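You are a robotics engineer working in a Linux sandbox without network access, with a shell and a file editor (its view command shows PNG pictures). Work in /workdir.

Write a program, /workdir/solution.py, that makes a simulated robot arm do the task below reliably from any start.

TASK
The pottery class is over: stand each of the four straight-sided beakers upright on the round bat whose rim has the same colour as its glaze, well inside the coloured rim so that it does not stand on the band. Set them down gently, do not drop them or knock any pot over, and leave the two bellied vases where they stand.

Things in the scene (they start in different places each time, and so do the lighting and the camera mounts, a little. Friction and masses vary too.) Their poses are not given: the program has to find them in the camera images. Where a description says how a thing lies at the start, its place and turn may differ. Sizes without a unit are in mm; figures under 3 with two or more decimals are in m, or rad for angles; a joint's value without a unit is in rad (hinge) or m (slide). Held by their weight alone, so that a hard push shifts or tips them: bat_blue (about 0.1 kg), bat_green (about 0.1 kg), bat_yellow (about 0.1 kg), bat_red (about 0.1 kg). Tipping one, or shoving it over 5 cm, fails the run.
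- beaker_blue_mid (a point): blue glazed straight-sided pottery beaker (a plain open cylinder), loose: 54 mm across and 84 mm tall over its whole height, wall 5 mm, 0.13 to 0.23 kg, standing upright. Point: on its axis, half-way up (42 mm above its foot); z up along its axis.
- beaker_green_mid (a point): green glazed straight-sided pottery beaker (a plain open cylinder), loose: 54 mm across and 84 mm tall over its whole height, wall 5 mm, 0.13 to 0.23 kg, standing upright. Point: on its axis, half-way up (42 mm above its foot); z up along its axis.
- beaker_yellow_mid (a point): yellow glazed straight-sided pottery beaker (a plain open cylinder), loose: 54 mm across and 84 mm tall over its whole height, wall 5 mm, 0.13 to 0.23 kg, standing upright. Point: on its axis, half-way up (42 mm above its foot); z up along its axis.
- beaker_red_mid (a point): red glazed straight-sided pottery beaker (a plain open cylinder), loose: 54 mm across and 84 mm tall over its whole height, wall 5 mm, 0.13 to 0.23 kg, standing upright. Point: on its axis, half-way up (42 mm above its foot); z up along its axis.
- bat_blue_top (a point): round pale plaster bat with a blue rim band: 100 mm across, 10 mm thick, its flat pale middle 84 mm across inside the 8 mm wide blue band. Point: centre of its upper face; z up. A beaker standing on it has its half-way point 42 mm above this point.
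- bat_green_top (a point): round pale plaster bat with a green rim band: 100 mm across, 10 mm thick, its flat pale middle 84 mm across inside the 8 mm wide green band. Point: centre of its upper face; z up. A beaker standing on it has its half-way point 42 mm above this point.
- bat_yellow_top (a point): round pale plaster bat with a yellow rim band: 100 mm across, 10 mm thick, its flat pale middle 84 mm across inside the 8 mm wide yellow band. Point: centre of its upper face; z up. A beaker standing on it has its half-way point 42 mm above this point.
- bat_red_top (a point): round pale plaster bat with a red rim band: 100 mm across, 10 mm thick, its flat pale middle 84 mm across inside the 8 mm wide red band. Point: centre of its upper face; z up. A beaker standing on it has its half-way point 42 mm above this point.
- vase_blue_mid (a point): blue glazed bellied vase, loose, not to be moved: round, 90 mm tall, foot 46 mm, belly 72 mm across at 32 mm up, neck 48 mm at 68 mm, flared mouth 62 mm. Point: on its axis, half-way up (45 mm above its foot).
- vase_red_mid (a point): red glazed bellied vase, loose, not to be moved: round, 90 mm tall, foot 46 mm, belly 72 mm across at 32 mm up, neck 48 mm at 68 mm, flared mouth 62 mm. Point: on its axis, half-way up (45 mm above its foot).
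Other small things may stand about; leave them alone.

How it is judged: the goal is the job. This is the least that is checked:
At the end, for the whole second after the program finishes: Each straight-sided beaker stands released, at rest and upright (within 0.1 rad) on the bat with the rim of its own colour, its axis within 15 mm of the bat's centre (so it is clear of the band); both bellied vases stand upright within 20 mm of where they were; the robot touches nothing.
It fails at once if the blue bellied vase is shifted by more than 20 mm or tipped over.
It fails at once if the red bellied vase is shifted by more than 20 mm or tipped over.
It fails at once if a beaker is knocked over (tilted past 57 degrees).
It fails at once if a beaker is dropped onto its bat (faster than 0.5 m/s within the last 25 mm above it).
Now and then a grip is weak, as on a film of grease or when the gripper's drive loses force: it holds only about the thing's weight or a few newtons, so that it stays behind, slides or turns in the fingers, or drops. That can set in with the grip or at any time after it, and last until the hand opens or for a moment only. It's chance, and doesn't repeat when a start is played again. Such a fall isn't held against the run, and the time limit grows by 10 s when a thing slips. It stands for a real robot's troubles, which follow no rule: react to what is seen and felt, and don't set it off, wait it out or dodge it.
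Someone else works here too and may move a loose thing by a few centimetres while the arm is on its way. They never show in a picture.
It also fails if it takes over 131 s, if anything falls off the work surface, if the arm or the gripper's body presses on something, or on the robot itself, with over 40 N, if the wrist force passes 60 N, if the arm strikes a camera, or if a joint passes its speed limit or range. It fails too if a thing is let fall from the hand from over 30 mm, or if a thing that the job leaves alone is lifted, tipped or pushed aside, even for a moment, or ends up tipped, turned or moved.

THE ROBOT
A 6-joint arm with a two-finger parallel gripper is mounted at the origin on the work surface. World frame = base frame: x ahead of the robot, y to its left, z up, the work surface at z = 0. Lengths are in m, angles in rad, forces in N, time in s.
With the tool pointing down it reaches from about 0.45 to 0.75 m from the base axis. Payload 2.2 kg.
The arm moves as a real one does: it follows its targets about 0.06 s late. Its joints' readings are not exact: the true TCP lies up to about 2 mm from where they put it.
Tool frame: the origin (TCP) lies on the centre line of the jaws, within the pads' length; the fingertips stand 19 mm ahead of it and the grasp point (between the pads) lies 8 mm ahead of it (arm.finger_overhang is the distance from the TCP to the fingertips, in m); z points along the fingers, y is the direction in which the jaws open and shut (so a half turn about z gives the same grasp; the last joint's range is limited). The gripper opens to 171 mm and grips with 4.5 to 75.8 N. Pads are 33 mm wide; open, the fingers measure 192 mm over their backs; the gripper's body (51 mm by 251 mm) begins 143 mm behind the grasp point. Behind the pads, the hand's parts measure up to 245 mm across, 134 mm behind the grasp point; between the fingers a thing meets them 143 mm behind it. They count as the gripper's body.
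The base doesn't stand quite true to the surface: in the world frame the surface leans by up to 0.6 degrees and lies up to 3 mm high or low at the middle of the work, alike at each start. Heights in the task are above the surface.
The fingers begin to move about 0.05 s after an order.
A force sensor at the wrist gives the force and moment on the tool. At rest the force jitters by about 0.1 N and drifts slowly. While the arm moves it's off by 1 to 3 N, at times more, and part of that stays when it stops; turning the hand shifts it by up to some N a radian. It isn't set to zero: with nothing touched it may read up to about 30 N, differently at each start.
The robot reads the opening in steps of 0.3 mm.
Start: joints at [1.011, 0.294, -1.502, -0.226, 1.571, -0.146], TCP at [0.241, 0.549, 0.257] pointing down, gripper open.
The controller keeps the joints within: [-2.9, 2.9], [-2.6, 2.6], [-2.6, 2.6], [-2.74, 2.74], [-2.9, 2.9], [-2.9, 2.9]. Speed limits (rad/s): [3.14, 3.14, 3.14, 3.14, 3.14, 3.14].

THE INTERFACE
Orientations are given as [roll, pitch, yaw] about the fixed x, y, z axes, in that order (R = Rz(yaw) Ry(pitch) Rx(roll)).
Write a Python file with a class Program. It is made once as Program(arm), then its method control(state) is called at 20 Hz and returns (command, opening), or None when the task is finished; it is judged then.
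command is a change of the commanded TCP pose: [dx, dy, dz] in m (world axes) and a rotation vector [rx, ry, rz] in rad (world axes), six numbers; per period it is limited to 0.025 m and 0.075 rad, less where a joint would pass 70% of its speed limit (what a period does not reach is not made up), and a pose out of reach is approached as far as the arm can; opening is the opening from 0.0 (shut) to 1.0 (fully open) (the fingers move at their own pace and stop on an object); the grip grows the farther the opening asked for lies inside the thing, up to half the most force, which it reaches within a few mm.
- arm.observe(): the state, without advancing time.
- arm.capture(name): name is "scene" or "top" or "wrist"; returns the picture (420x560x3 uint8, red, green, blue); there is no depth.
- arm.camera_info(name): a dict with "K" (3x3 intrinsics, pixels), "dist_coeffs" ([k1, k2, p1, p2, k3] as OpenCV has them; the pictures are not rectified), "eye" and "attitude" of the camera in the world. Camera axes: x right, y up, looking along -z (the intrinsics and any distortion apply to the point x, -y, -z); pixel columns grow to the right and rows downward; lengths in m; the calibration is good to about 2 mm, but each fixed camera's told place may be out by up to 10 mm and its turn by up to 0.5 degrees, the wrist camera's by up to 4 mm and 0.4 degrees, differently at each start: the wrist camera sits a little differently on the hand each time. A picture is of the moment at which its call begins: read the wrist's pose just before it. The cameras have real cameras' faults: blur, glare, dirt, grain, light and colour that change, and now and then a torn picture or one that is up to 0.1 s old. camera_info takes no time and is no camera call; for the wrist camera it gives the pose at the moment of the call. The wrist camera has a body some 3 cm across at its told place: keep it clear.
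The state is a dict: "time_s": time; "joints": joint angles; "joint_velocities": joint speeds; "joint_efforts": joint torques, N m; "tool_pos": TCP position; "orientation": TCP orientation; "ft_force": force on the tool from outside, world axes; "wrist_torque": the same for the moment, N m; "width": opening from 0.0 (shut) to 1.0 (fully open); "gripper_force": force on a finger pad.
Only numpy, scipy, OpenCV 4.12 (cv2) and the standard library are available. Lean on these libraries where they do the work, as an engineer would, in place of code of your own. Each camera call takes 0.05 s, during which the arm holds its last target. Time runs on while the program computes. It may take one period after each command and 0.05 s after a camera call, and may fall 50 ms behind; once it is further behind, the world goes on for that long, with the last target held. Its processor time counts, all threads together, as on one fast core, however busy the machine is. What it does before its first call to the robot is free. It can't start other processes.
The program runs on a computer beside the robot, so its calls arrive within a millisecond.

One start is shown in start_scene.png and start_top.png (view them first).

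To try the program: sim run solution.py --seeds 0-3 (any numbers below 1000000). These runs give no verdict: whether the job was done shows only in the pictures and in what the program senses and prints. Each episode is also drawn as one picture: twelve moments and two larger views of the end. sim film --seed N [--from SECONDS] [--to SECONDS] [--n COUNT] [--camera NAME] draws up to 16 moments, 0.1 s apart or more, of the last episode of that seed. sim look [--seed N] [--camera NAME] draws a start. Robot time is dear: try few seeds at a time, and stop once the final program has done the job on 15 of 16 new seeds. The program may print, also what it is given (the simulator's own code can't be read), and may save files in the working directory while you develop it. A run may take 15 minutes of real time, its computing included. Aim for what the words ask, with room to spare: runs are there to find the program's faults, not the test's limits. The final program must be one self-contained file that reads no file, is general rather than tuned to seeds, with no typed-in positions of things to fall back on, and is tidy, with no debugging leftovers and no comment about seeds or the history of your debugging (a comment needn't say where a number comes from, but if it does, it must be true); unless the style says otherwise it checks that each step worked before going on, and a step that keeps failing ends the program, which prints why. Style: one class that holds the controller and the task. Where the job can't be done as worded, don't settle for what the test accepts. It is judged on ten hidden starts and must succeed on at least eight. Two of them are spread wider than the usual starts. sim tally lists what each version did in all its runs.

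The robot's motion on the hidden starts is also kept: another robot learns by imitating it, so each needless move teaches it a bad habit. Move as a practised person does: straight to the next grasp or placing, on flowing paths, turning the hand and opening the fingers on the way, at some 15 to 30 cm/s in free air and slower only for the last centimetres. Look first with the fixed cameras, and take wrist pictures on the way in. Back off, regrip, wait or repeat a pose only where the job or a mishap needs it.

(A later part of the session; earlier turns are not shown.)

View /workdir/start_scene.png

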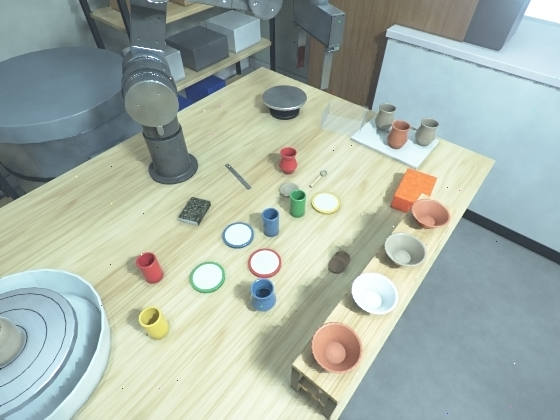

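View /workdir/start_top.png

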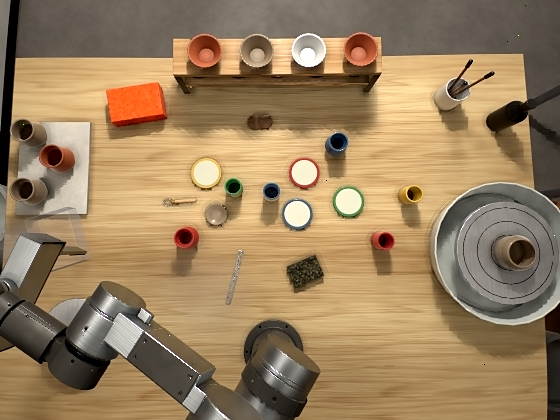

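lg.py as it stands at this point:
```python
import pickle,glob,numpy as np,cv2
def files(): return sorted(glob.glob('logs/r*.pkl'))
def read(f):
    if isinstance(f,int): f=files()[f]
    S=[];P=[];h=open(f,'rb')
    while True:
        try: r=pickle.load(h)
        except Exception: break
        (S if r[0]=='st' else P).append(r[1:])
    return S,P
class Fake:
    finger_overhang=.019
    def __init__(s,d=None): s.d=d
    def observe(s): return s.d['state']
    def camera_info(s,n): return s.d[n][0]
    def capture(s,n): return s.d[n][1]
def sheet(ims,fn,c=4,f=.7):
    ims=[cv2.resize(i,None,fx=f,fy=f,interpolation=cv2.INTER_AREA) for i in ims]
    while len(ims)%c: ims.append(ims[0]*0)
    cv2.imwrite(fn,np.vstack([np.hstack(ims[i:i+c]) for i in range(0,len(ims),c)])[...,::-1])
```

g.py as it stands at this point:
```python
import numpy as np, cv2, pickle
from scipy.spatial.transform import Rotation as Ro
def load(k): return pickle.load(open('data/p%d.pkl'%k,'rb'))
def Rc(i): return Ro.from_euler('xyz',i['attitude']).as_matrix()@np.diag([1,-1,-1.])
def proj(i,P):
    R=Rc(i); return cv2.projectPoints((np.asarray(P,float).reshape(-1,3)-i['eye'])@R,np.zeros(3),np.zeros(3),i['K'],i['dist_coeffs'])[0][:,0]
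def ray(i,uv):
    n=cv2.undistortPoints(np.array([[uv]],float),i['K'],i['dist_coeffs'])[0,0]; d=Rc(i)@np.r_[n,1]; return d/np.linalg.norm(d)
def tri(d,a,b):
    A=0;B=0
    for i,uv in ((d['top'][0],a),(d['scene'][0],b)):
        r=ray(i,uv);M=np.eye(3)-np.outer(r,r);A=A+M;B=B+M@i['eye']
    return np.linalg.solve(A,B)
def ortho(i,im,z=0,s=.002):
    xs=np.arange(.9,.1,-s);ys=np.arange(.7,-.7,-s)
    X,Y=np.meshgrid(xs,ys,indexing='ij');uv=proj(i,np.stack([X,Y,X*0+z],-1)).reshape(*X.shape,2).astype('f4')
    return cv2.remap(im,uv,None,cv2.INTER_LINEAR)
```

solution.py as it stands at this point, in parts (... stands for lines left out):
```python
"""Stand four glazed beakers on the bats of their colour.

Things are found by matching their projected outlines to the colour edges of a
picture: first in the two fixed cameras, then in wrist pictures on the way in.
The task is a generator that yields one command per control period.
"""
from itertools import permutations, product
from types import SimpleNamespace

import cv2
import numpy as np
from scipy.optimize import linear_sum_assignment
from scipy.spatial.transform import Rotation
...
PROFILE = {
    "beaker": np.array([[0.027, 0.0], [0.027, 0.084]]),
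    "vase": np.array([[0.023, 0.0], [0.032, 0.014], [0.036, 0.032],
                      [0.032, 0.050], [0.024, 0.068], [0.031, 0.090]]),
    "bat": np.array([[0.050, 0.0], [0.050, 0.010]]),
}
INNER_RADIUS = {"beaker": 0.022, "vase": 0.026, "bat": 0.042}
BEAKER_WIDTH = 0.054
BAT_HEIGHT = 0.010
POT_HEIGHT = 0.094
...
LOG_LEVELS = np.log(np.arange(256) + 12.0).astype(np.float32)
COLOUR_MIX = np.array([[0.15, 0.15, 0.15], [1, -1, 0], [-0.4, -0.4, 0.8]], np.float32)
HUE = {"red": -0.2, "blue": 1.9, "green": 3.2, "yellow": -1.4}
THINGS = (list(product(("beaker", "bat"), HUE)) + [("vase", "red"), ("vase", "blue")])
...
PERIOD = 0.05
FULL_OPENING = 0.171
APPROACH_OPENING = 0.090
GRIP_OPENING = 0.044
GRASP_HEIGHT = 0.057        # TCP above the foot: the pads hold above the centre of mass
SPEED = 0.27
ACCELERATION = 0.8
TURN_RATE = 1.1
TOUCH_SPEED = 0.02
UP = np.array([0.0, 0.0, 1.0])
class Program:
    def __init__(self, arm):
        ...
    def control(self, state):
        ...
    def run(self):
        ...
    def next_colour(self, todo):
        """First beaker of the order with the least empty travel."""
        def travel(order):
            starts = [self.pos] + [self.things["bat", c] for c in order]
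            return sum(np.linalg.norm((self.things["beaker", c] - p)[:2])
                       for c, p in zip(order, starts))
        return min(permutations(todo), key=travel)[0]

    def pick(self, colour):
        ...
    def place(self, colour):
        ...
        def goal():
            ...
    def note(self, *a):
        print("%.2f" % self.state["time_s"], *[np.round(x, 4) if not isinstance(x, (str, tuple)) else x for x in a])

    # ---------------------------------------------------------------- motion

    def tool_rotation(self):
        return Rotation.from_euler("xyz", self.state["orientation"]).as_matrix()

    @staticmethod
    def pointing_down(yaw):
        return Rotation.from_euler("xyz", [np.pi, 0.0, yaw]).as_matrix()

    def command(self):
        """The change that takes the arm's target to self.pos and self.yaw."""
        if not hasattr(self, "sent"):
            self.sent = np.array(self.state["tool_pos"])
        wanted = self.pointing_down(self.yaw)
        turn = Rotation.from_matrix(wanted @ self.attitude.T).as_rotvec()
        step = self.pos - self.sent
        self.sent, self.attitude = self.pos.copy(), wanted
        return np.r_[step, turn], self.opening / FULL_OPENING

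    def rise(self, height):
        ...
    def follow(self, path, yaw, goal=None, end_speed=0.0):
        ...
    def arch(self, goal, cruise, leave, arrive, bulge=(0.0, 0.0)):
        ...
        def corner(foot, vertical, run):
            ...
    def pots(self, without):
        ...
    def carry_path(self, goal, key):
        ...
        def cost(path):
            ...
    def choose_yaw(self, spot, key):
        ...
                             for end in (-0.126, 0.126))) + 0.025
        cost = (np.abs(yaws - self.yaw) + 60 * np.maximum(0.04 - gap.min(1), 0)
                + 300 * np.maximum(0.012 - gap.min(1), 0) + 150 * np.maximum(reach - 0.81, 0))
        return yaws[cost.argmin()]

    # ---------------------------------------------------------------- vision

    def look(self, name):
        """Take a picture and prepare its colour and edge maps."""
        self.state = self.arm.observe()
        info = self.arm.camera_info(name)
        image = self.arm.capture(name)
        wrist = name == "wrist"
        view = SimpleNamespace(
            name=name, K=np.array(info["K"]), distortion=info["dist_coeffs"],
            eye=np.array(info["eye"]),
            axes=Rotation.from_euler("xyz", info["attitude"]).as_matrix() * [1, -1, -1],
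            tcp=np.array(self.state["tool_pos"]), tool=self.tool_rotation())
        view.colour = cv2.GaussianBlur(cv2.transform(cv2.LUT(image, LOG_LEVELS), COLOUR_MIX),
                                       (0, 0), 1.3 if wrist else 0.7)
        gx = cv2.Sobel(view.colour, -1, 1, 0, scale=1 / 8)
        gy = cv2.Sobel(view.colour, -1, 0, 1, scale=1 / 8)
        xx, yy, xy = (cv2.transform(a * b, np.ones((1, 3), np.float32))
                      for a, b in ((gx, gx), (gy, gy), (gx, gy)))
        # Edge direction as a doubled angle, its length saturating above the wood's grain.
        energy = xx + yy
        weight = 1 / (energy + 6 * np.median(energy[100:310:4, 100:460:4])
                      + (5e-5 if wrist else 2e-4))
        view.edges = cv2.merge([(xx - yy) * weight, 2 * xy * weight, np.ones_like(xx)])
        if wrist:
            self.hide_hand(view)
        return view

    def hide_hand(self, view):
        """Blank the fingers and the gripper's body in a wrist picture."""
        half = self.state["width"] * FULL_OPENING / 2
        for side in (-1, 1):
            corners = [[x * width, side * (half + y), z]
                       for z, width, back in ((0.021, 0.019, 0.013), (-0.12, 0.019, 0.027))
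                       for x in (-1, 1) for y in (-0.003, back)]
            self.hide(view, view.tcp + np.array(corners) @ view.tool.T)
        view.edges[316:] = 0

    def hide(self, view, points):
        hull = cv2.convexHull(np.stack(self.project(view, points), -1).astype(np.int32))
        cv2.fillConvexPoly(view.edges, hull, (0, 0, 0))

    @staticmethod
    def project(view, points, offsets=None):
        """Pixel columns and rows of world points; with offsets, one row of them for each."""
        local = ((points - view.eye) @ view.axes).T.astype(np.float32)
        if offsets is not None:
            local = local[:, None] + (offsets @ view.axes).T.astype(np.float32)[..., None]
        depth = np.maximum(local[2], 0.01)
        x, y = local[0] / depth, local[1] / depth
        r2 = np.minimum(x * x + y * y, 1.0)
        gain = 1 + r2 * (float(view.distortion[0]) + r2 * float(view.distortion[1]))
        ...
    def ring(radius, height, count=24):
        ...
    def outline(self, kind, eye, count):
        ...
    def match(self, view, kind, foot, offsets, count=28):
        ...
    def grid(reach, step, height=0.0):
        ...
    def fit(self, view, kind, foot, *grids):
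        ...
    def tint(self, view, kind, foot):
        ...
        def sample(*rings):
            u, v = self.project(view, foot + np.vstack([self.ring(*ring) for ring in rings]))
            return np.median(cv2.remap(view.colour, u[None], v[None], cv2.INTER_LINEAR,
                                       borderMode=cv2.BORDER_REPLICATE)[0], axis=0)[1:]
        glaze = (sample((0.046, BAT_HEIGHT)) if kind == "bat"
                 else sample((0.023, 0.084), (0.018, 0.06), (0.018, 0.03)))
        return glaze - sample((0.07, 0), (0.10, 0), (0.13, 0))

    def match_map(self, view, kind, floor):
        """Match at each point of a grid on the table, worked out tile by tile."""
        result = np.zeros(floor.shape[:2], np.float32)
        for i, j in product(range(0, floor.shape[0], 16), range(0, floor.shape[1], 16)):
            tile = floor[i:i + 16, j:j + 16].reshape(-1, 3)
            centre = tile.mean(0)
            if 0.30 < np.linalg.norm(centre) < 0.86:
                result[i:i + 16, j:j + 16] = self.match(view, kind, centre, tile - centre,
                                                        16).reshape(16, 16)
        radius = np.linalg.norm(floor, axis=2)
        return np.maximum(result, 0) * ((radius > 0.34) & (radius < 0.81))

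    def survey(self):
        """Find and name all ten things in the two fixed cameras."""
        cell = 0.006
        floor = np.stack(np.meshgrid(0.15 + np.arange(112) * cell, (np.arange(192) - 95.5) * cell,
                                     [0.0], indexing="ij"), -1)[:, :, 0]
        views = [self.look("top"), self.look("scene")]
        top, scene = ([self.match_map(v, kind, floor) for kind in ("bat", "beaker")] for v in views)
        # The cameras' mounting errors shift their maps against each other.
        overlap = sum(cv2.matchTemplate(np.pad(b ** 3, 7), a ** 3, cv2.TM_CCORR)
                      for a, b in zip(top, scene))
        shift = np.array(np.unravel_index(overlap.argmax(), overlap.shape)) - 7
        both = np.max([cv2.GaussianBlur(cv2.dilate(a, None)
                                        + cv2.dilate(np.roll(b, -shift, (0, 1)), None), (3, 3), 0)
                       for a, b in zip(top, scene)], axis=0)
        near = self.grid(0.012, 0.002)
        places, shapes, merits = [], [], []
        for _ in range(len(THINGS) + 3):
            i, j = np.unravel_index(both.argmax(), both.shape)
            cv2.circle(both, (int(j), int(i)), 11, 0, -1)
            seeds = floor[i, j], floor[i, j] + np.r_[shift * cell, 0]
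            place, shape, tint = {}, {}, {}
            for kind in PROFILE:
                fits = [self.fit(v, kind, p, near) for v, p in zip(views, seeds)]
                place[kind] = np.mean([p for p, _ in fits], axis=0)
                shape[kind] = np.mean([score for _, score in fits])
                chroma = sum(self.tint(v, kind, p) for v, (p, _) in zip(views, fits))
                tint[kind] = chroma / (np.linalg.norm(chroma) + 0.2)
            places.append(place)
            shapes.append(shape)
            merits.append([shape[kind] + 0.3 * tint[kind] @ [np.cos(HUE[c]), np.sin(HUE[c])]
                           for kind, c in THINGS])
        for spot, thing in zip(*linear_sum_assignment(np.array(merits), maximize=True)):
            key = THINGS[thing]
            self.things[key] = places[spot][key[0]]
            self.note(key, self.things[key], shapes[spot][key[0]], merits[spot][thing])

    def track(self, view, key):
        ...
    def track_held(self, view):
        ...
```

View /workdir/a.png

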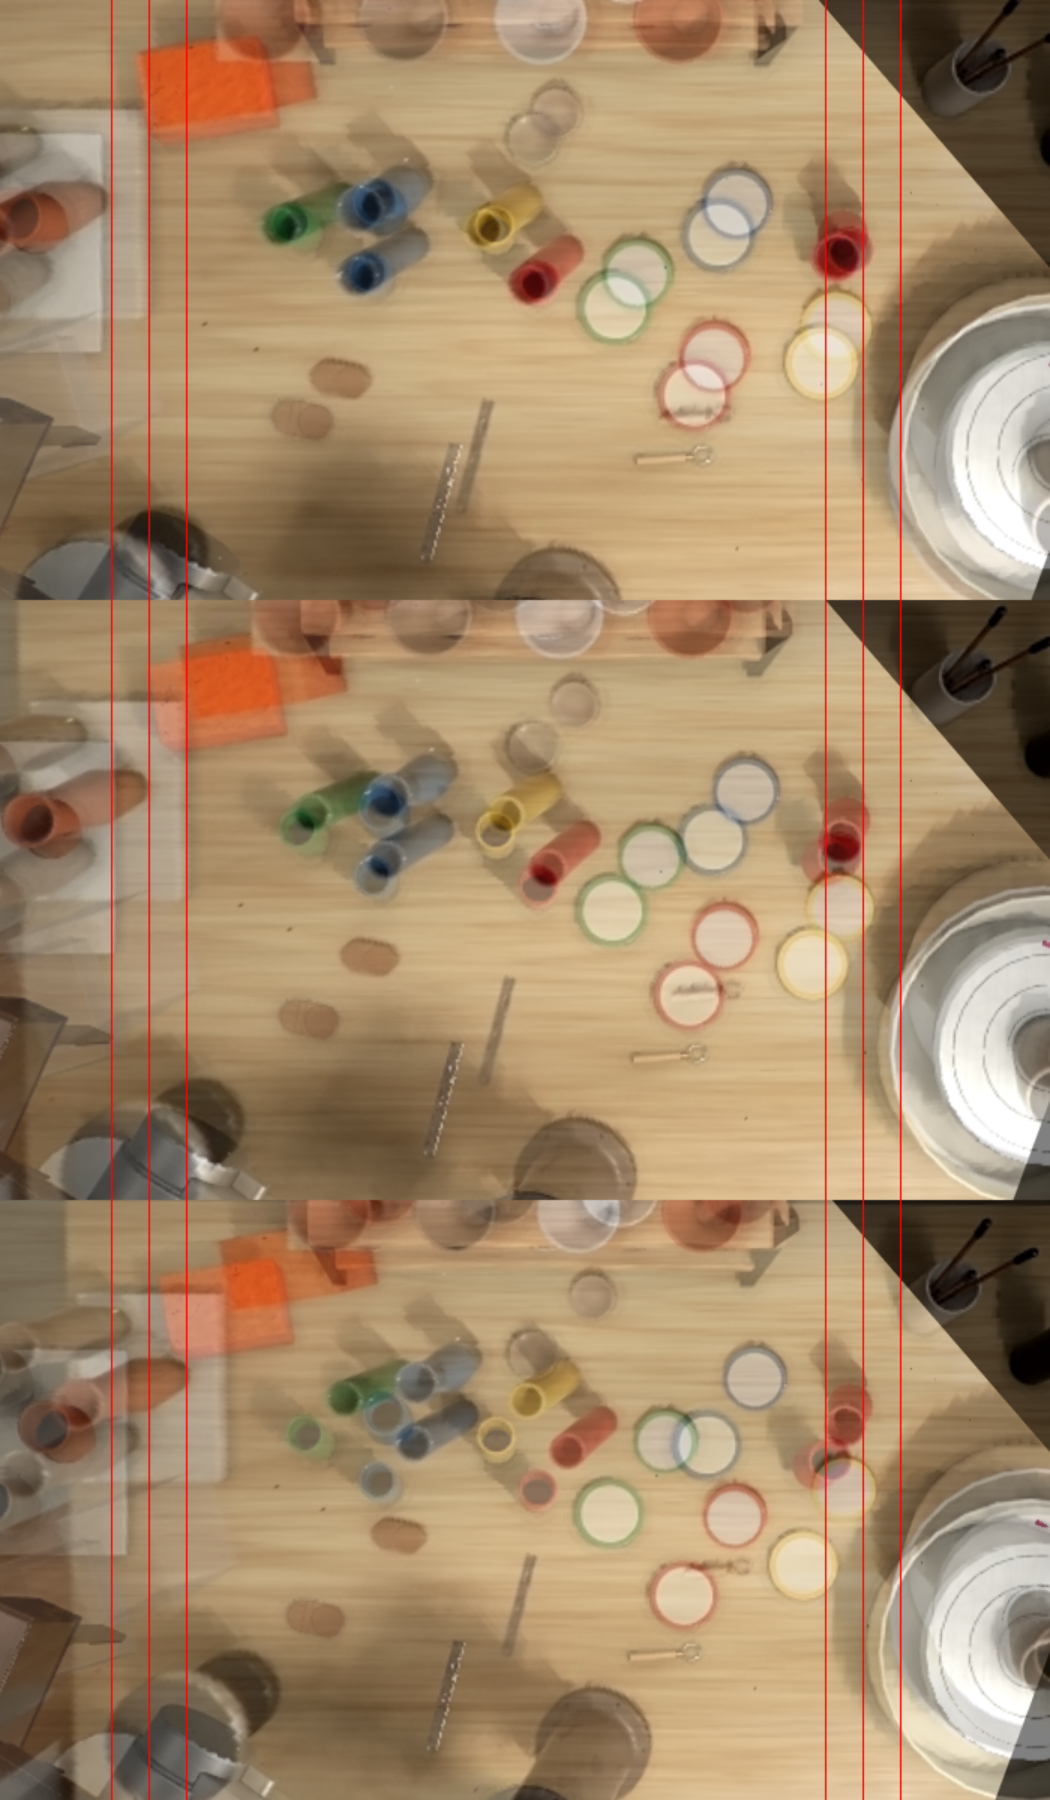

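```bash
cd /workdir; cp solution.py v1.py; cat > head.py <<'E'
"""Stand four glazed beakers on the bats of their colour.

Things are found by matching their projected outlines to the colour edges of a
picture: first in the two fixed cameras, then in wrist pictures on the way in.
The task is a generator that yields one command per control period.
"""
from collections import deque
from itertools import permutations, product
from types import SimpleNamespace

import cv2
import numpy as np
from scipy.optimize import linear_sum_assignment
from scipy.spatial.transform import Rotation

# Things: (radius, height) profiles and the radius of the inner edge on top, in m.
PROFILE = {
    "beaker": np.array([[0.027, 0.0], [0.027, 0.084]]),
    "vase": np.array([[0.023, 0.0], [0.032, 0.014], [0.036, 0.032],
                      [0.032, 0.050], [0.024, 0.068], [0.031, 0.090]]),
    "bat": np.array([[0.050, 0.0], [0.050, 0.010]]),
}
INNER_RADIUS = {"beaker": 0.022, "vase": 0.026, "bat": 0.042}
BEAKER_WIDTH = 0.054
BAT_HEIGHT = 0.010
POT_HEIGHT = 0.094          # the tallest obstacle: a beaker on its bat
WELL_PLACED = 0.011         # largest distance of a beaker's axis from its bat's centre

# Log RGB is mixed into (brightness, red-green, blue-yellow). A glaze's hue is a
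# direction in the last two, taken relative to the wood around the thing.
LOG_LEVELS = np.log(np.arange(256) + 12.0).astype(np.float32)
COLOUR_MIX = np.array([[0.15, 0.15, 0.15], [1, -1, 0], [-0.4, -0.4, 0.8]], np.float32)
HUE = {"red": -0.2, "blue": 1.9, "green": 3.2, "yellow": -1.4}
THINGS = list(product(("beaker", "bat"), HUE)) + [("vase", "red"), ("vase", "blue")]
GOOD_MATCH = {"beaker": 0.52, "vase": 0.55, "bat": 0.60}
FIXED_CAMERAS = ("top", "scene")

# Hand.
FULL_OPENING = 0.171
APPROACH_OPENING = 0.090
GRIP_OPENING = 0.044
FIRM_GRIP = 20.0            # N on a pad
CONTACT_FORCE = 4.0         # N at the wrist

# Heights of the TCP.
GRASP_HEIGHT = 0.057        # over a beaker's foot: the pads hold above its centre of mass
HOVER_HEIGHT = 0.127        # the fingertips just clear every pot
TRAVEL_HEIGHT = 0.155
LOOKOUT_HEIGHT = 0.19

# Motion. The hand keeps to the work area, clear of the furniture around it.
PERIOD = 0.05
SPEED = 0.28
PICTURE_SPEED = 0.13
TOUCH_SPEED = 0.022
ACCELERATION = 0.8
TURN_RATE = 1.1
WORK_RADIUS = 0.81
WORK_HALF_WIDTH = 0.47
ATTEMPTS = 6
UP = np.array([0.0, 0.0, 1.0])


class Program:
    def __init__(self, arm):
        cv2.setNumThreads(1)
        self.arm = arm
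        self.state = arm.observe()
        self.pos = np.array(self.state["tool_pos"])     # where the TCP is to go
        self.yaw = self.state["orientation"][2]
        self.opening = FULL_OPENING
        self.sent_pos = self.pos.copy()                 # the target the arm has now
        self.sent_rotation = self.tool_rotation()
        self.step = np.zeros(3)
        self.pace = 1.0
        self.recent_fz = deque(maxlen=21)
        self.things = {}            # (kind, colour) -> centre of its foot
        self.mapped = {name: {} for name in FIXED_CAMERAS}      # as each fixed camera has it
        self.survey_errors = {}     # (kind, colour) -> first wrist sighting less survey
        self.held = None            # foot of the held beaker in the tool frame
        self.job = self.run()

    def control(self, state):
        self.state = state
        self.recent_fz.append(state["ft_force"][2])
        try:
            return next(self.job, None)
        except RuntimeError as reason:
            print("Stopped:", reason)
            return None

    # ------------------------------------------------------------------ task

    def run(self):
        if not any(self.survey() for _ in range(3)):
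            raise RuntimeError("the fixed cameras do not show all the pots and bats")
        self.take_up_sag()
        tries = dict.fromkeys(HUE, 0)
        while self.misplaced():
            colour = self.next_colour()
            while colour in self.misplaced():
                tries[colour] += 1
                if tries[colour] > ATTEMPTS:
                    raise RuntimeError(f"could not stand the {colour} beaker on its bat")
                if (yield from self.pick(colour)):
                    yield from self.place(colour)
            if not self.misplaced():
                yield from self.rise(TRAVEL_HEIGHT)
                self.sight(self.look("wrist"))
                self.notice_moves()
        print("Done: each beaker stands on its bat.")

    def misplaced(self):
        return [c for c in HUE
                if self.apart(self.things["beaker", c], self.things["bat", c]) > WELL_PLACED]

    def next_colour(self):
        """First beaker of the order with the least empty travel."""
        def travel(order):
            starts = [self.pos] + [self.things["bat", c] for c in order]
            return sum(self.apart(self.things["beaker", c], p) for c, p in zip(order, starts))
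        return min(permutations(self.misplaced()), key=travel)[0]

    def pick(self, colour):
        """Take hold of a beaker; True if it sits firmly between the pads."""
        key = ("beaker", colour)
        if self.pos[2] < HOVER_HEIGHT - 0.02 and self.apart(self.pos, self.things[key]) < 0.015:
            yield from self.move_to(self.things[key] + GRASP_HEIGHT * UP)
        elif not (yield from self.approach(key)):
            return False
        self.opening = GRIP_OPENING
        yield self.command()
        self.notice_moves(skip=key)     # while the fingers close
        for _ in range(12):
            yield self.command()
            if self.state["gripper_force"] > FIRM_GRIP:
                break
        if self.state["gripper_force"] < FIRM_GRIP or abs(self.width() - BEAKER_WIDTH) > 0.005:
            print(f"No firm hold on the {colour} beaker.")
            yield from self.release(key)
            return False
        self.take_up_sag()
        view = self.look("wrist")
        foot = np.r_[self.pos[:2], self.things[key][2]]
        seen, score = self.fit(view, "beaker", foot, self.grid(0.014, 0.002), self.grid(0.002, 0.0005))
        self.held = view.tool.T @ ((seen if score > GOOD_MATCH["beaker"] else foot) - view.tcp)
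        return True

    def approach(self, key):
        """Bring the open fingers down around a beaker; False if that has to be planned anew."""
        def goal():
            return self.things[key] + GRASP_HEIGHT * UP
        yaw = self.choose_yaw(goal(), key)
        cruise = max(TRAVEL_HEIGHT, self.pos[2])
        path = self.arch(goal(), cruise, (HOVER_HEIGHT - 0.005, 0.06),
                         (HOVER_HEIGHT, max(0.06, 2 * (cruise - HOVER_HEIGHT))))
        last_look = HOVER_HEIGHT - goal()[2]
        self.opening = APPROACH_OPENING
        for left, picture in self.follow(path, yaw, goal, (last_look + 0.075, last_look)):
            yield self.command()
            if picture and left > last_look:
                self.sight(self.look("wrist"))
            elif picture:
                if not self.confirm(key):
                    yield from self.search(key)
                    return False
                if key[1] not in self.misplaced() or self.crowded(goal(), key):
                    return False
            elif left < last_look and self.state["ft_force"][2] - np.median(self.recent_fz) > 20:
                print(f"Met something on the way down to the {key[1]} beaker.")
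                yield from self.search(key)
                return False
        return True

    def place(self, colour):
        """Carry the held beaker to its bat and stand it there, or give it up safely."""
        key, bat = ("beaker", colour), ("bat", colour)
        start, gripped = self.pos.copy(), self.held.copy()
        while True:
            outcome = yield from self.carry(key, start, gripped)
            if outcome != "replan":
                break
        if outcome == "dropped":
            print(f"The {colour} beaker fell out of the fingers.")
            self.things[key] = self.on_support(self.state["tool_pos"])
            self.held = None
            self.opening = APPROACH_OPENING
            yield from self.brake()
            yield from self.search(key)
            return
        if outcome == "arrived":
            lowest = self.pos[2] - 0.018
        elif outcome == "left behind":
            print(f"Weak grip on the {colour} beaker: putting it back to grip again.")
            yield from self.move_to(np.r_[start[:2], self.pos[2]])
            lowest = start[2] - 0.001
        else:
            print(f"The {colour} beaker is sliding out: setting it down to grip again.")
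            yield from self.brake()
            lowest = gripped[2] - 0.005
        yield from self.touch_down(lowest)
        self.things[key] = self.on_support(self.state["tool_pos"] + self.tool_rotation() @ self.held)
        yield from self.release(key)
        for mapped in self.mapped.values():
            mapped[key] = mapped[bat] + self.things[key] - self.things[bat]

    def carry(self, key, start, gripped):
        """Take the held beaker to just above its bat, minding the grip; says how that ended."""
        bat = ("bat", key[1])
        yaw = self.choose_yaw(self.things[bat], key)

        def goal():
            foot = self.things[bat] + (BAT_HEIGHT + 0.007) * UP
            return foot - self.pointing_down(yaw) @ self.held
        path = self.carry_path(goal(), key)
        last_look = 0.014
        looks = (self.lengths(path)[-1] - 0.032, last_look + 0.08, last_look)
        wary = 0
        for left, picture in self.follow(path, yaw, goal, looks, TOUCH_SPEED):
            yield self.command()
            if picture or wary % 4 == 1:
                view = self.look("wrist")
                self.watch_held(view)
            slid = self.held[2] - gripped[2]
            if self.width() < BEAKER_WIDTH - 0.005:
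                return "dropped"
            if self.state["gripper_force"] < FIRM_GRIP or slid > 0.008:
                if self.apart(self.pos, start) < 0.012 and self.pos[2] < start[2] + 0.05:
                    return "left behind"
                if slid > 0.018 and left > 0.12 and self.room_below(key):
                    return "sliding"
                wary += 1
                self.pace = max(0.5, self.pace - 0.15)
            if picture and left <= last_look:
                if not self.confirm(bat, view):
                    yield from self.search(bat)
                    return "replan"
                if self.crowded(goal(), key):
                    return "replan"
            elif picture and left <= looks[1]:
                self.sight(view, skip=key)
        return "arrived"

    def touch_down(self, lowest):
        """Lower the beaker until the wrist feels it stand, or the TCP is at its lowest."""
        free = np.median(self.recent_fz)
        felt = 0
        while felt < 2 and self.pos[2] > lowest and self.width() > BEAKER_WIDTH - 0.005:
            if not felt:
                # Quicker while the foot cannot yet reach even a bat.
                quick = self.pos[2] - self.held[2] > BAT_HEIGHT + 0.015
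                self.pos = self.pos - (3 if quick else 1) * TOUCH_SPEED * PERIOD * UP
            yield self.command()
            felt = felt + 1 if self.state["ft_force"][2] - free > CONTACT_FORCE else 0
        if felt:
            self.pos = self.pos + 0.001 * UP

    def release(self, key):
        """Open the fingers and see that the beaker stands between them."""
        self.opening = APPROACH_OPENING
        self.held = None
        for _ in range(20):
            yield self.command()
            if self.width() > BEAKER_WIDTH + 0.012:
                break
        else:
            raise RuntimeError("the fingers do not open")
        if not any(key in self.sight(self.look("wrist"), only=key) for _ in range(2)):
            yield from self.search(key)

    def search(self, key):
        """Draw up and back for a clear view of a thing that is not where it was expected."""
        print(f"Looking for the {key[1]} {key[0]}.")
        carried = self.held is not None
        for back in (0.05, -0.04):
            spot = self.things[key] - back * np.array([np.cos(self.yaw), np.sin(self.yaw), 0])
            spot[2] = LOOKOUT_HEIGHT
            clear = GRASP_HEIGHT + POT_HEIGHT if carried else HOVER_HEIGHT
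            path = self.arch(spot, LOOKOUT_HEIGHT, (clear, 0.05), (LOOKOUT_HEIGHT, 0.01))
            for _ in self.follow(path, self.yaw):
                yield self.command()
            for _ in range(2):
                view = self.look("wrist")
                if carried:
                    self.watch_held(view)
                if key in self.sight(view, only=key, reach=0.10):
                    return
            self.notice_moves(skip=("beaker", key[1]) if carried else None, reach=0.10)
        raise RuntimeError(f"the {key[1]} {key[0]} is not to be seen standing upright")

    # ------------------------------------------------------------- geometry

    @staticmethod
    def apart(a, b):
        return np.hypot(a[0] - b[0], a[1] - b[1])

    @staticmethod
    def lengths(path):
        return np.r_[0, np.cumsum(np.linalg.norm(np.diff(path, axis=0), axis=1))]

    def on_support(self, point):
        """The point on the table, or on a bat, straight below a point."""
        on_bat = any(self.apart(point, self.things["bat", c]) < 0.045 for c in HUE)
        return np.array([point[0], point[1], BAT_HEIGHT if on_bat else 0.0])

    def pots(self, without):
        """Positions and radii of all pots but one."""
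        keys = [k for k in THINGS if k[0] != "bat" and k != without]
        return (np.array([self.things[k][:2] for k in keys]),
                np.array([PROFILE[k[0]][:, 0].max() for k in keys]))

    def room_below(self, key):
        """Whether the held beaker can be set down where the hand is about to stop."""
        return all(self.apart(self.pos + self.step, self.things[k]) > 0.095
                   for k in THINGS if k != key)

    def finger_gaps(self, spot, key, yaws):
        """Least distance from the open fingers at a spot to another pot, for each yaw."""
        centres, radii = self.pots(key)
        dx, dy = (centres - spot[:2]).T
        ahead = np.outer(np.cos(yaws), dx) + np.outer(np.sin(yaws), dy)
        across = np.outer(np.cos(yaws), dy) - np.outer(np.sin(yaws), dx)
        return (np.hypot(np.maximum(np.abs(ahead) - 0.02, 0),
                         np.maximum(np.abs(across) - APPROACH_OPENING / 2 - 0.018, 0))
                - radii).min(1)

    def choose_yaw(self, spot, key):
        """The least turn of the hand that keeps it clear of other pots and the furniture."""
        yaws = self.yaw + np.radians(np.arange(-180, 181, 5))
        yaws = yaws[np.abs(yaws - np.arctan2(spot[1], spot[0])) < 2.2]      # last joint's range
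        gap = self.finger_gaps(spot, key, yaws)
        across = np.c_[-np.sin(yaws), np.cos(yaws)]
        body = np.maximum(*(np.linalg.norm(spot[:2] + end * across, axis=1)
                            for end in (-0.126, 0.126))) + 0.025
        fingers = abs(spot[1]) + 0.065 * np.abs(across[:, 1])
        cost = (np.abs(yaws - self.yaw) + 60 * np.maximum(0.035 - gap, 0)
                + 300 * np.maximum(0.012 - gap, 0) + 150 * np.maximum(body - WORK_RADIUS, 0)
                + 60 * np.maximum(fingers - WORK_HALF_WIDTH, 0))
        return yaws[cost.argmin()]

    def crowded(self, spot, key):
        """Whether a pot now stands in the fingers' way that a turn of the hand would avoid."""
        now, turned = self.finger_gaps(spot, key, [self.yaw, self.choose_yaw(spot, key)])
        return now < 0.008 and turned > now + 0.006

    def arch(self, goal, cruise, leave, arrive, bulge=(0.0, 0.0)):
        """A path up, across and down, with rounded corners.

        leave and arrive are (height up to which the path is vertical, length of
        the corner); bulge holds two sine amplitudes of a sideways detour.
        """
        chord = (goal - self.pos)[:2]
        length = max(np.linalg.norm(chord), 1e-4)
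        t = np.linspace(0, 1, 14)[:, None]

        def corner(foot, vertical, run):
            bottom = min(max(vertical, foot), cruise)
            curve = ((1 - t) ** 2 * [0, bottom] + 2 * t * (1 - t) * [0, cruise]
                     + t ** 2 * [run, cruise])
            return np.vstack([[0, foot], curve])
        scale = min(1.0, length / (leave[1] + arrive[1])) / length
        up = corner(self.pos[2], leave[0], leave[1] * scale)
        down = corner(goal[2], arrive[0], arrive[1] * scale)[::-1] * [-1, 1] + [1, 0]
        u, z = np.vstack([up, np.linspace(up[-1], down[0], 40)[1:-1], down]).T
        side = bulge[0] * np.sin(np.pi * u) + bulge[1] * np.sin(2 * np.pi * u)
        xy = self.pos[:2] + np.outer(u, chord) + np.outer(side / length, [-chord[1], chord[0]])
        # A long path bends gently outward where it would come too near the base.
        radius = np.linalg.norm(xy, axis=1)
        inner = min(0.44, radius[0], radius[-1]) - 0.02
        push = np.logaddexp(0, (inner - radius) / 0.015) * 0.015
        push -= push[0] * (1 - u) + push[-1] * u
        return np.c_[xy * (1 + push / radius)[:, None], z]

    def carry_path(self, goal, key):
        """The shortest carry that clears the other pots: low past them, or else over them."""
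        centres, radii = self.pots(key)
        low, high = (GRASP_HEIGHT + 0.033, 0.05), (GRASP_HEIGHT + 0.085, 0.04)
        options = [(GRASP_HEIGHT + 0.06, low, low, bulge) for bulge in
                   product(np.linspace(-0.09, 0.09, 13), (-0.024, -0.012, 0, 0.012, 0.024))]
        options += [(GRASP_HEIGHT + 0.125, leave, arrive) for leave, arrive in
                    product((high, (low[0], 0.1)), repeat=2)]

        def cost(path):
            gap = np.linalg.norm(path[:, None, :2] - centres, axis=2) - radii - BEAKER_WIDTH / 2
            wanted = np.minimum(0.045, np.minimum(gap[0], gap[-1]) - 0.002)
            beside = path[:, 2] - GRASP_HEIGHT < POT_HEIGHT + 0.015
            radius, side = np.linalg.norm(path[:, :2], axis=1), np.abs(path[:, 1])
            return self.lengths(path)[-1] + 20 * (
                max(0, (wanted - gap[beside]).max())
                + max(0, radius.max() - max(WORK_RADIUS - 0.11, radius[0], radius[-1]))
                + max(0, side.max() - max(WORK_HALF_WIDTH - 0.05, side[0], side[-1])))
        return min((self.arch(goal, *option) for option in options), key=cost)

    # ---------------------------------------------------------------- motion

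    def width(self):
        return self.state["width"] * FULL_OPENING

    def tool_rotation(self):
        return Rotation.from_euler("xyz", self.state["orientation"]).as_matrix()

    @staticmethod
    def pointing_down(yaw):
        return Rotation.from_euler("xyz", [np.pi, 0.0, yaw]).as_matrix()

    def command(self):
        """The change that takes the arm's target to self.pos and self.yaw."""
        wanted = self.pointing_down(self.yaw)
        turn = Rotation.from_matrix(wanted @ self.sent_rotation.T).as_rotvec()
        self.step = self.pos - self.sent_pos
        self.sent_pos, self.sent_rotation = self.pos.copy(), wanted
        return np.r_[self.step, turn], self.opening / FULL_OPENING

    def take_up_sag(self):
        """With the arm at rest, count further moves from where the TCP really is."""
        self.state = self.arm.observe()
        self.pos = np.array(self.state["tool_pos"])
        self.sent_pos = self.pos.copy()

    def brake(self):
        for share in (0.65, 0.5):
            self.pos = self.pos + share * self.step * [1, 1, 0]
            yield self.command()

    def rise(self, height):
        yield from self.move_to(np.r_[self.pos[:2], max(height, self.pos[2])])

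    def move_to(self, goal):
        if np.linalg.norm(goal - self.pos) > 0.003:
            for _ in self.follow(np.array([self.pos, goal]), self.yaw):
                yield self.command()

    def follow(self, path, yaw, goal=None, looks=(), end_speed=0.0):
        """Advance the target along a path, one period at a time.

        Yields the distance left and whether a picture is due; looks holds the
        distances from the end at which one is. The arm eases off for each, as a
        camera call holds it still. The path bends toward goal() as that is
        measured anew, and its last stretch waits for a large correction.
        """
        along = self.lengths(path)
        s = np.linspace(0, along[-1], max(int(along[-1] / 0.003), 4))
        points = np.stack([np.interp(s, along, c) for c in path.T], 1)
        aloft = np.cumsum(points[:, 2] > 0.8 * points[:, 2].max()) - 1.0
        share = np.clip(aloft / max(aloft[-1], 1.0), 0, 1)
        yaws = self.yaw + (yaw - self.yaw) * share ** 2 * (3 - 2 * share)
        bend = np.linalg.norm(np.gradient(np.gradient(points, s, axis=0), s, axis=0), axis=1)
        limit = np.minimum(np.sqrt(1.0 / (bend + 1e-6)),
                           TURN_RATE / (np.abs(np.gradient(yaws, s)) + 1e-6))
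        for look in looks:
            near = np.abs(s[-1] - s - look) < 0.005
            limit[near] = np.minimum(limit[near], PICTURE_SPEED)
        limit[0], limit[-1] = 0.0, end_speed
        reachable = np.sqrt((limit ** 2 + 2 * ACCELERATION * np.abs(s[:, None] - s)).min(1))
        speed = np.minimum(reachable, SPEED)
        times = np.r_[0, np.cumsum(2 * np.diff(s) / (speed[1:] + speed[:-1]))]
        t, shift, drift = 0.0, np.zeros(3), np.zeros(3)
        pending = list(looks)
        self.pace = 1.0
        while True:
            error = goal() - path[-1] - shift if goal else np.zeros(3)
            size = np.linalg.norm(error)
            drift = 0.3 * drift + 0.4 * error * min(1.0, 0.012 / (size + 1e-9))
            shift += drift
            t += PERIOD * self.pace * (1.0 if pending else np.clip(2 - size / 0.007, 0, 1))
            self.pos = np.array([np.interp(t, times, c) for c in points.T]) + shift
            self.yaw = np.interp(t, times, yaws)
            left = s[-1] - np.interp(t, times, s)
            picture = any(left <= look for look in pending)
            pending = [look for look in pending if look < left]
            yield left, picture
            if t >= times[-1] and size < 0.0015 and not picture:
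                return

    # ------------------------------------------------------- finding things

    def survey(self):
        """Find and name all ten things in the two fixed cameras; True if all are plain to see."""
        cell = 0.006
        floor = np.stack(np.meshgrid(0.15 + np.arange(112) * cell, (np.arange(192) - 95.5) * cell,
                                     [0.0], indexing="ij"), -1)[:, :, 0]
        views = [self.look(name) for name in FIXED_CAMERAS]
        top, scene = ([self.match_map(v, kind, floor) for kind in ("bat", "beaker")] for v in views)
        # The cameras' mounting errors shift their maps against each other.
        overlap = sum(cv2.matchTemplate(np.pad(b ** 3, 7), a ** 3, cv2.TM_CCORR)
                      for a, b in zip(top, scene))
        shift = np.array(np.unravel_index(overlap.argmax(), overlap.shape)) - 7
        both = np.max([cv2.GaussianBlur(cv2.dilate(a, None)
                                        + cv2.dilate(np.roll(b, -shift, (0, 1)), None), (3, 3), 0)
                       for a, b in zip(top, scene)], axis=0)
        near = self.grid(0.012, 0.002)
        candidates, merits = [], []
        for _ in range(len(THINGS) + 3):
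            i, j = np.unravel_index(both.argmax(), both.shape)
            cv2.circle(both, (int(j), int(i)), 11, 0, -1)
            guesses = floor[i, j], floor[i, j] + np.r_[shift * cell, 0]
            fits = {kind: [self.fit(v, kind, p, near) for v, p in zip(views, guesses)]
                    for kind in PROFILE}
            tint = {kind: sum(self.tint(v, kind, p) for v, (p, _) in zip(views, fits[kind]))
                    for kind in PROFILE}
            candidates.append(fits)
            merits.append([np.mean([score for _, score in fits[kind]])
                           + 0.3 * self.hue_match(tint[kind], colour) for kind, colour in THINGS])
        merits = np.array(merits)
        chosen = linear_sum_assignment(merits, maximize=True)
        for candidate, thing in zip(*chosen):
            key = THINGS[thing]
            feet = [foot for foot, _ in candidates[candidate][key[0]]]
            self.things[key] = np.mean(feet, axis=0)
            for name, foot in zip(FIXED_CAMERAS, feet):
                self.mapped[name][key] = foot
        return merits[chosen].min() > 0.5

    def notice_moves(self, skip=None, reach=0.051):
        """Catch up, in the fixed cameras, with things that someone has moved."""
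        near, wide = self.grid(0.006, 0.002), self.grid(reach, 0.003)
        for name, mapped in self.mapped.items():
            view = self.look(name)
            offset = np.median([self.things[k] - mapped[k] for k in THINGS], axis=0) * [1, 1, 0]
            for key in THINGS:
                kind, colour = key
                if key == skip:
                    continue
                _, still = self.fit(view, kind, mapped[key], near)
                if still > 0.62:
                    continue
                foot, score = self.fit(view, kind, mapped[key], wide, near)
                if (score > max(0.62, still + 0.2) and self.vacant(key, foot + offset)
                        and self.hue_match(self.tint(view, kind, foot), colour) > 0):
                    mapped[key] = foot
                    if self.apart(foot + offset, self.things[key]) > 0.012:
                        self.put(key, foot + offset)

    def sight(self, view, only=None, skip=None, reach=0.054):
        """Measure the things near the hand in a wrist picture; returns those that were seen."""
        keys = [only] if only else [k for k in THINGS if k != skip
                                    and self.apart(self.things[k], view.tcp) < 0.16]
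        seen = []
        for key in keys:
            foot, score = self.fit(view, key[0], self.things[key], self.grid(reach, 0.003),
                                   self.grid(0.004, 0.001, 0.006))
            if score < GOOD_MATCH[key[0]] or not self.vacant(key, foot):
                continue
            if key not in self.survey_errors:
                # What the wrist camera has not seen yet shares the survey's typical error.
                before = np.median(list(self.survey_errors.values()) or [np.zeros(3)], axis=0)
                self.survey_errors[key] = before + (foot - self.things[key]) * [1, 1, 0]
                change = np.median(list(self.survey_errors.values()), axis=0) - before
                for other in self.things.keys() - self.survey_errors.keys():
                    self.things[other] = self.things[other] + change
            self.put(key, foot)
            seen.append(key)
        return seen

    def confirm(self, key, view=None):
        """The last look before going down: a sighting has to agree with the one before it."""
        skip = ("beaker", key[1]) if self.held is not None else None
        for _ in range(4):
            if view is None:
                view = self.look("wrist")
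                if skip:
                    self.watch_held(view)
            expected = self.things[key]
            if key[0] == "beaker" and self.is_vase(view, key):
                vase = ("vase", key[1])
                for places in (self.things, *self.mapped.values()):
                    places[key], places[vase] = places[vase], places[key]
                return False
            if key in self.sight(view, skip=skip) and self.apart(self.things[key], expected) < 0.006:
                return True
            view = None
        return False

    def is_vase(self, view, key):
        """Whether the pot taken for a beaker looks like the vase of its colour from close by."""
        if ("vase", key[1]) not in THINGS:
            return False
        grids = self.grid(0.021, 0.003), self.grid(0.003, 0.001, 0.006)
        beaker, vase = (self.fit(view, kind, self.things[key], *grids)[1]
                        for kind in ("beaker", "vase"))
        return vase > max(GOOD_MATCH["vase"], beaker + 0.08)

    def watch_held(self, view):
        """Follow the beaker if it has shifted in the fingers, then blank it in the picture."""
        foot = view.tcp + view.tool @ self.held
        _, still = self.fit(view, "beaker", foot, self.grid(0.001, 0.001))
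        moved, score = self.fit(view, "beaker", foot - 0.018 * UP, self.grid(0.008, 0.002, 0.024),
                                self.grid(0.002, 0.001, 0.004))
        if score > max(GOOD_MATCH["beaker"], still + 0.2):
            foot = moved
            self.held = view.tool.T @ (foot - view.tcp)
        self.hide(view, foot + np.vstack([self.ring(0.030, 0), self.ring(0.030, 0.084)]))

    def vacant(self, key, foot):
        """Whether no other thing of the same sort, pot or bat, is known to stand there."""
        carried = self.held is not None
        return all(self.apart(foot, self.things[k]) > 0.045 for k in THINGS
                   if k != key and (k[0] == "bat") == (key[0] == "bat")) and not (
            carried and key[0] != "bat" and self.apart(foot, self.state["tool_pos"]) < 0.045)

    def put(self, key, foot):
        self.things[key] = self.on_support(foot) if key[0] == "beaker" else foot * [1, 1, 0]

    # ---------------------------------------------------------------- vision

E
python3 - <<'E'
v=open('v1.py').read()
a=v.index('    def look(self, name):');b=v.index('    def survey(self):')
t=v[a:b].rstrip()+'\n'
t=t.replace('name=name, K=','K=').replace('half = self.state["width"] * FULL_OPENING / 2','half = self.width() / 2')
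t=t.replace('''    def match_map(''','''    @staticmethod
    def hue_match(tint, colour):
        return tint @ [np.cos(HUE[colour]), np.sin(HUE[colour])] / (np.linalg.norm(tint) + 0.2)

    def match_map(''').replace('radius < 0.81','radius < WORK_RADIUS')
open('solution.py','w').write(open('head.py').read()+t)
E
cat > e2.py <<'E'
from lg import *
from g import load
import solution as S,time
np.set_printoptions(precision=3,suppress=True,linewidth=200)
def view(p,pic):
    p.arm.d={pic[0]:(pic[1],pic[3]),'state':pic[2]};return p.look(pic[0])
bv=[];hs=[];dz=[]
for f in files():
    St,P=read(f)
    p=S.Program(Fake({'top':(P[0][1],P[0][3]),'scene':(P[1][1],P[1][3]),'state':P[0][2]}));print(p.survey())
    for pic in P[2:]:
        if pic[0]!='wrist': continue
        th,held=pic[4],pic[5];v=view(p,pic)
        if held is not None:
            if pic[2]['tool_pos'][2]<.062: ref=v.tool.T@(p.fit(v,'beaker',v.tcp*[1,1,0],p.grid(.014,.002),p.grid(.002,.0005))[0]-v.tcp)
            foot=v.tcp+v.tool@ref
            hs.append((p.fit(v,'beaker',foot,p.grid(.001,.001))[1],p.fit(v,'beaker',foot-.018*S.UP,p.grid(.008,.002,.024),p.grid(.002,.001,.004))[1],p.fit(v,'beaker',foot+.01*S.UP,p.grid(.001,.001))[1]))
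            continue
        for k,x in th.items():
            if k[0]!='bat' and p.apart(x,v.tcp)<(.02 if k[0]=='beaker' else .15) and v.tcp[2]<.16:
                g=p.grid(.03,.003),p.grid(.003,.001,.006)
                bv.append((k,p.apart(x,v.tcp),[p.fit(v,q,x,*g)[1] for q in('beaker','vase')]))
hs=np.array(hs);print('held still',np.percentile(hs[:,0],[0,5,50]),'gain',np.percentile(hs[:,1]-hs[:,0],[50,95,100]),'10mm off',np.percentile(hs[:,0]-hs[:,2],[0,5,50]))
for kind in('beaker','vase'):
    print(kind);a=np.array([[d]+s for k,d,s in bv if k[0]==kind]);print(a if kind=='vase' else (np.percentile(a[:,1],[0,5,50]),np.percentile(a[:,2]-a[:,1],[50,95,100])))
E
python3 e2.py
```

```text
True
True
True
True
True
True
True
held still [-0.058  0.623  0.747] gain [0.014 0.065 0.307] 10mm off [0.007 0.064 0.153]
beaker
(array([0.679, 0.697, 0.801]), array([-0.31 , -0.136, -0.072]))
vase
[[0.132 0.578 0.869]
 [0.139 0.578 0.811]
 [0.125 0.728 0.895]
 [0.113 0.741 0.914]
 [0.141 0.036 0.05 ]
 [0.114 0.716 0.914]
 [0.14  0.032 0.087]
 [0.138 0.536 0.774]
 [0.108 0.536 0.805]
 [0.102 0.519 0.792]
 [0.149 0.108 0.064]
 [0.146 0.101 0.053]
 [0.109 0.444 0.839]
 [0.113 0.628 0.823]
 [0.13  0.615 0.855]
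 [0.142 0.595 0.844]
 [0.143 0.583 0.846]
 [0.138 0.733 0.653]
 [0.119 0.527 0.749]
 [0.127 0.486 0.771]
 [0.127 0.448 0.741]
 [0.101 0.556 0.8  ]
 [0.091 0.474 0.757]
 [0.117 0.569 0.805]
 [0.134 0.62  0.812]
 [0.134 0.61  0.795]]
```

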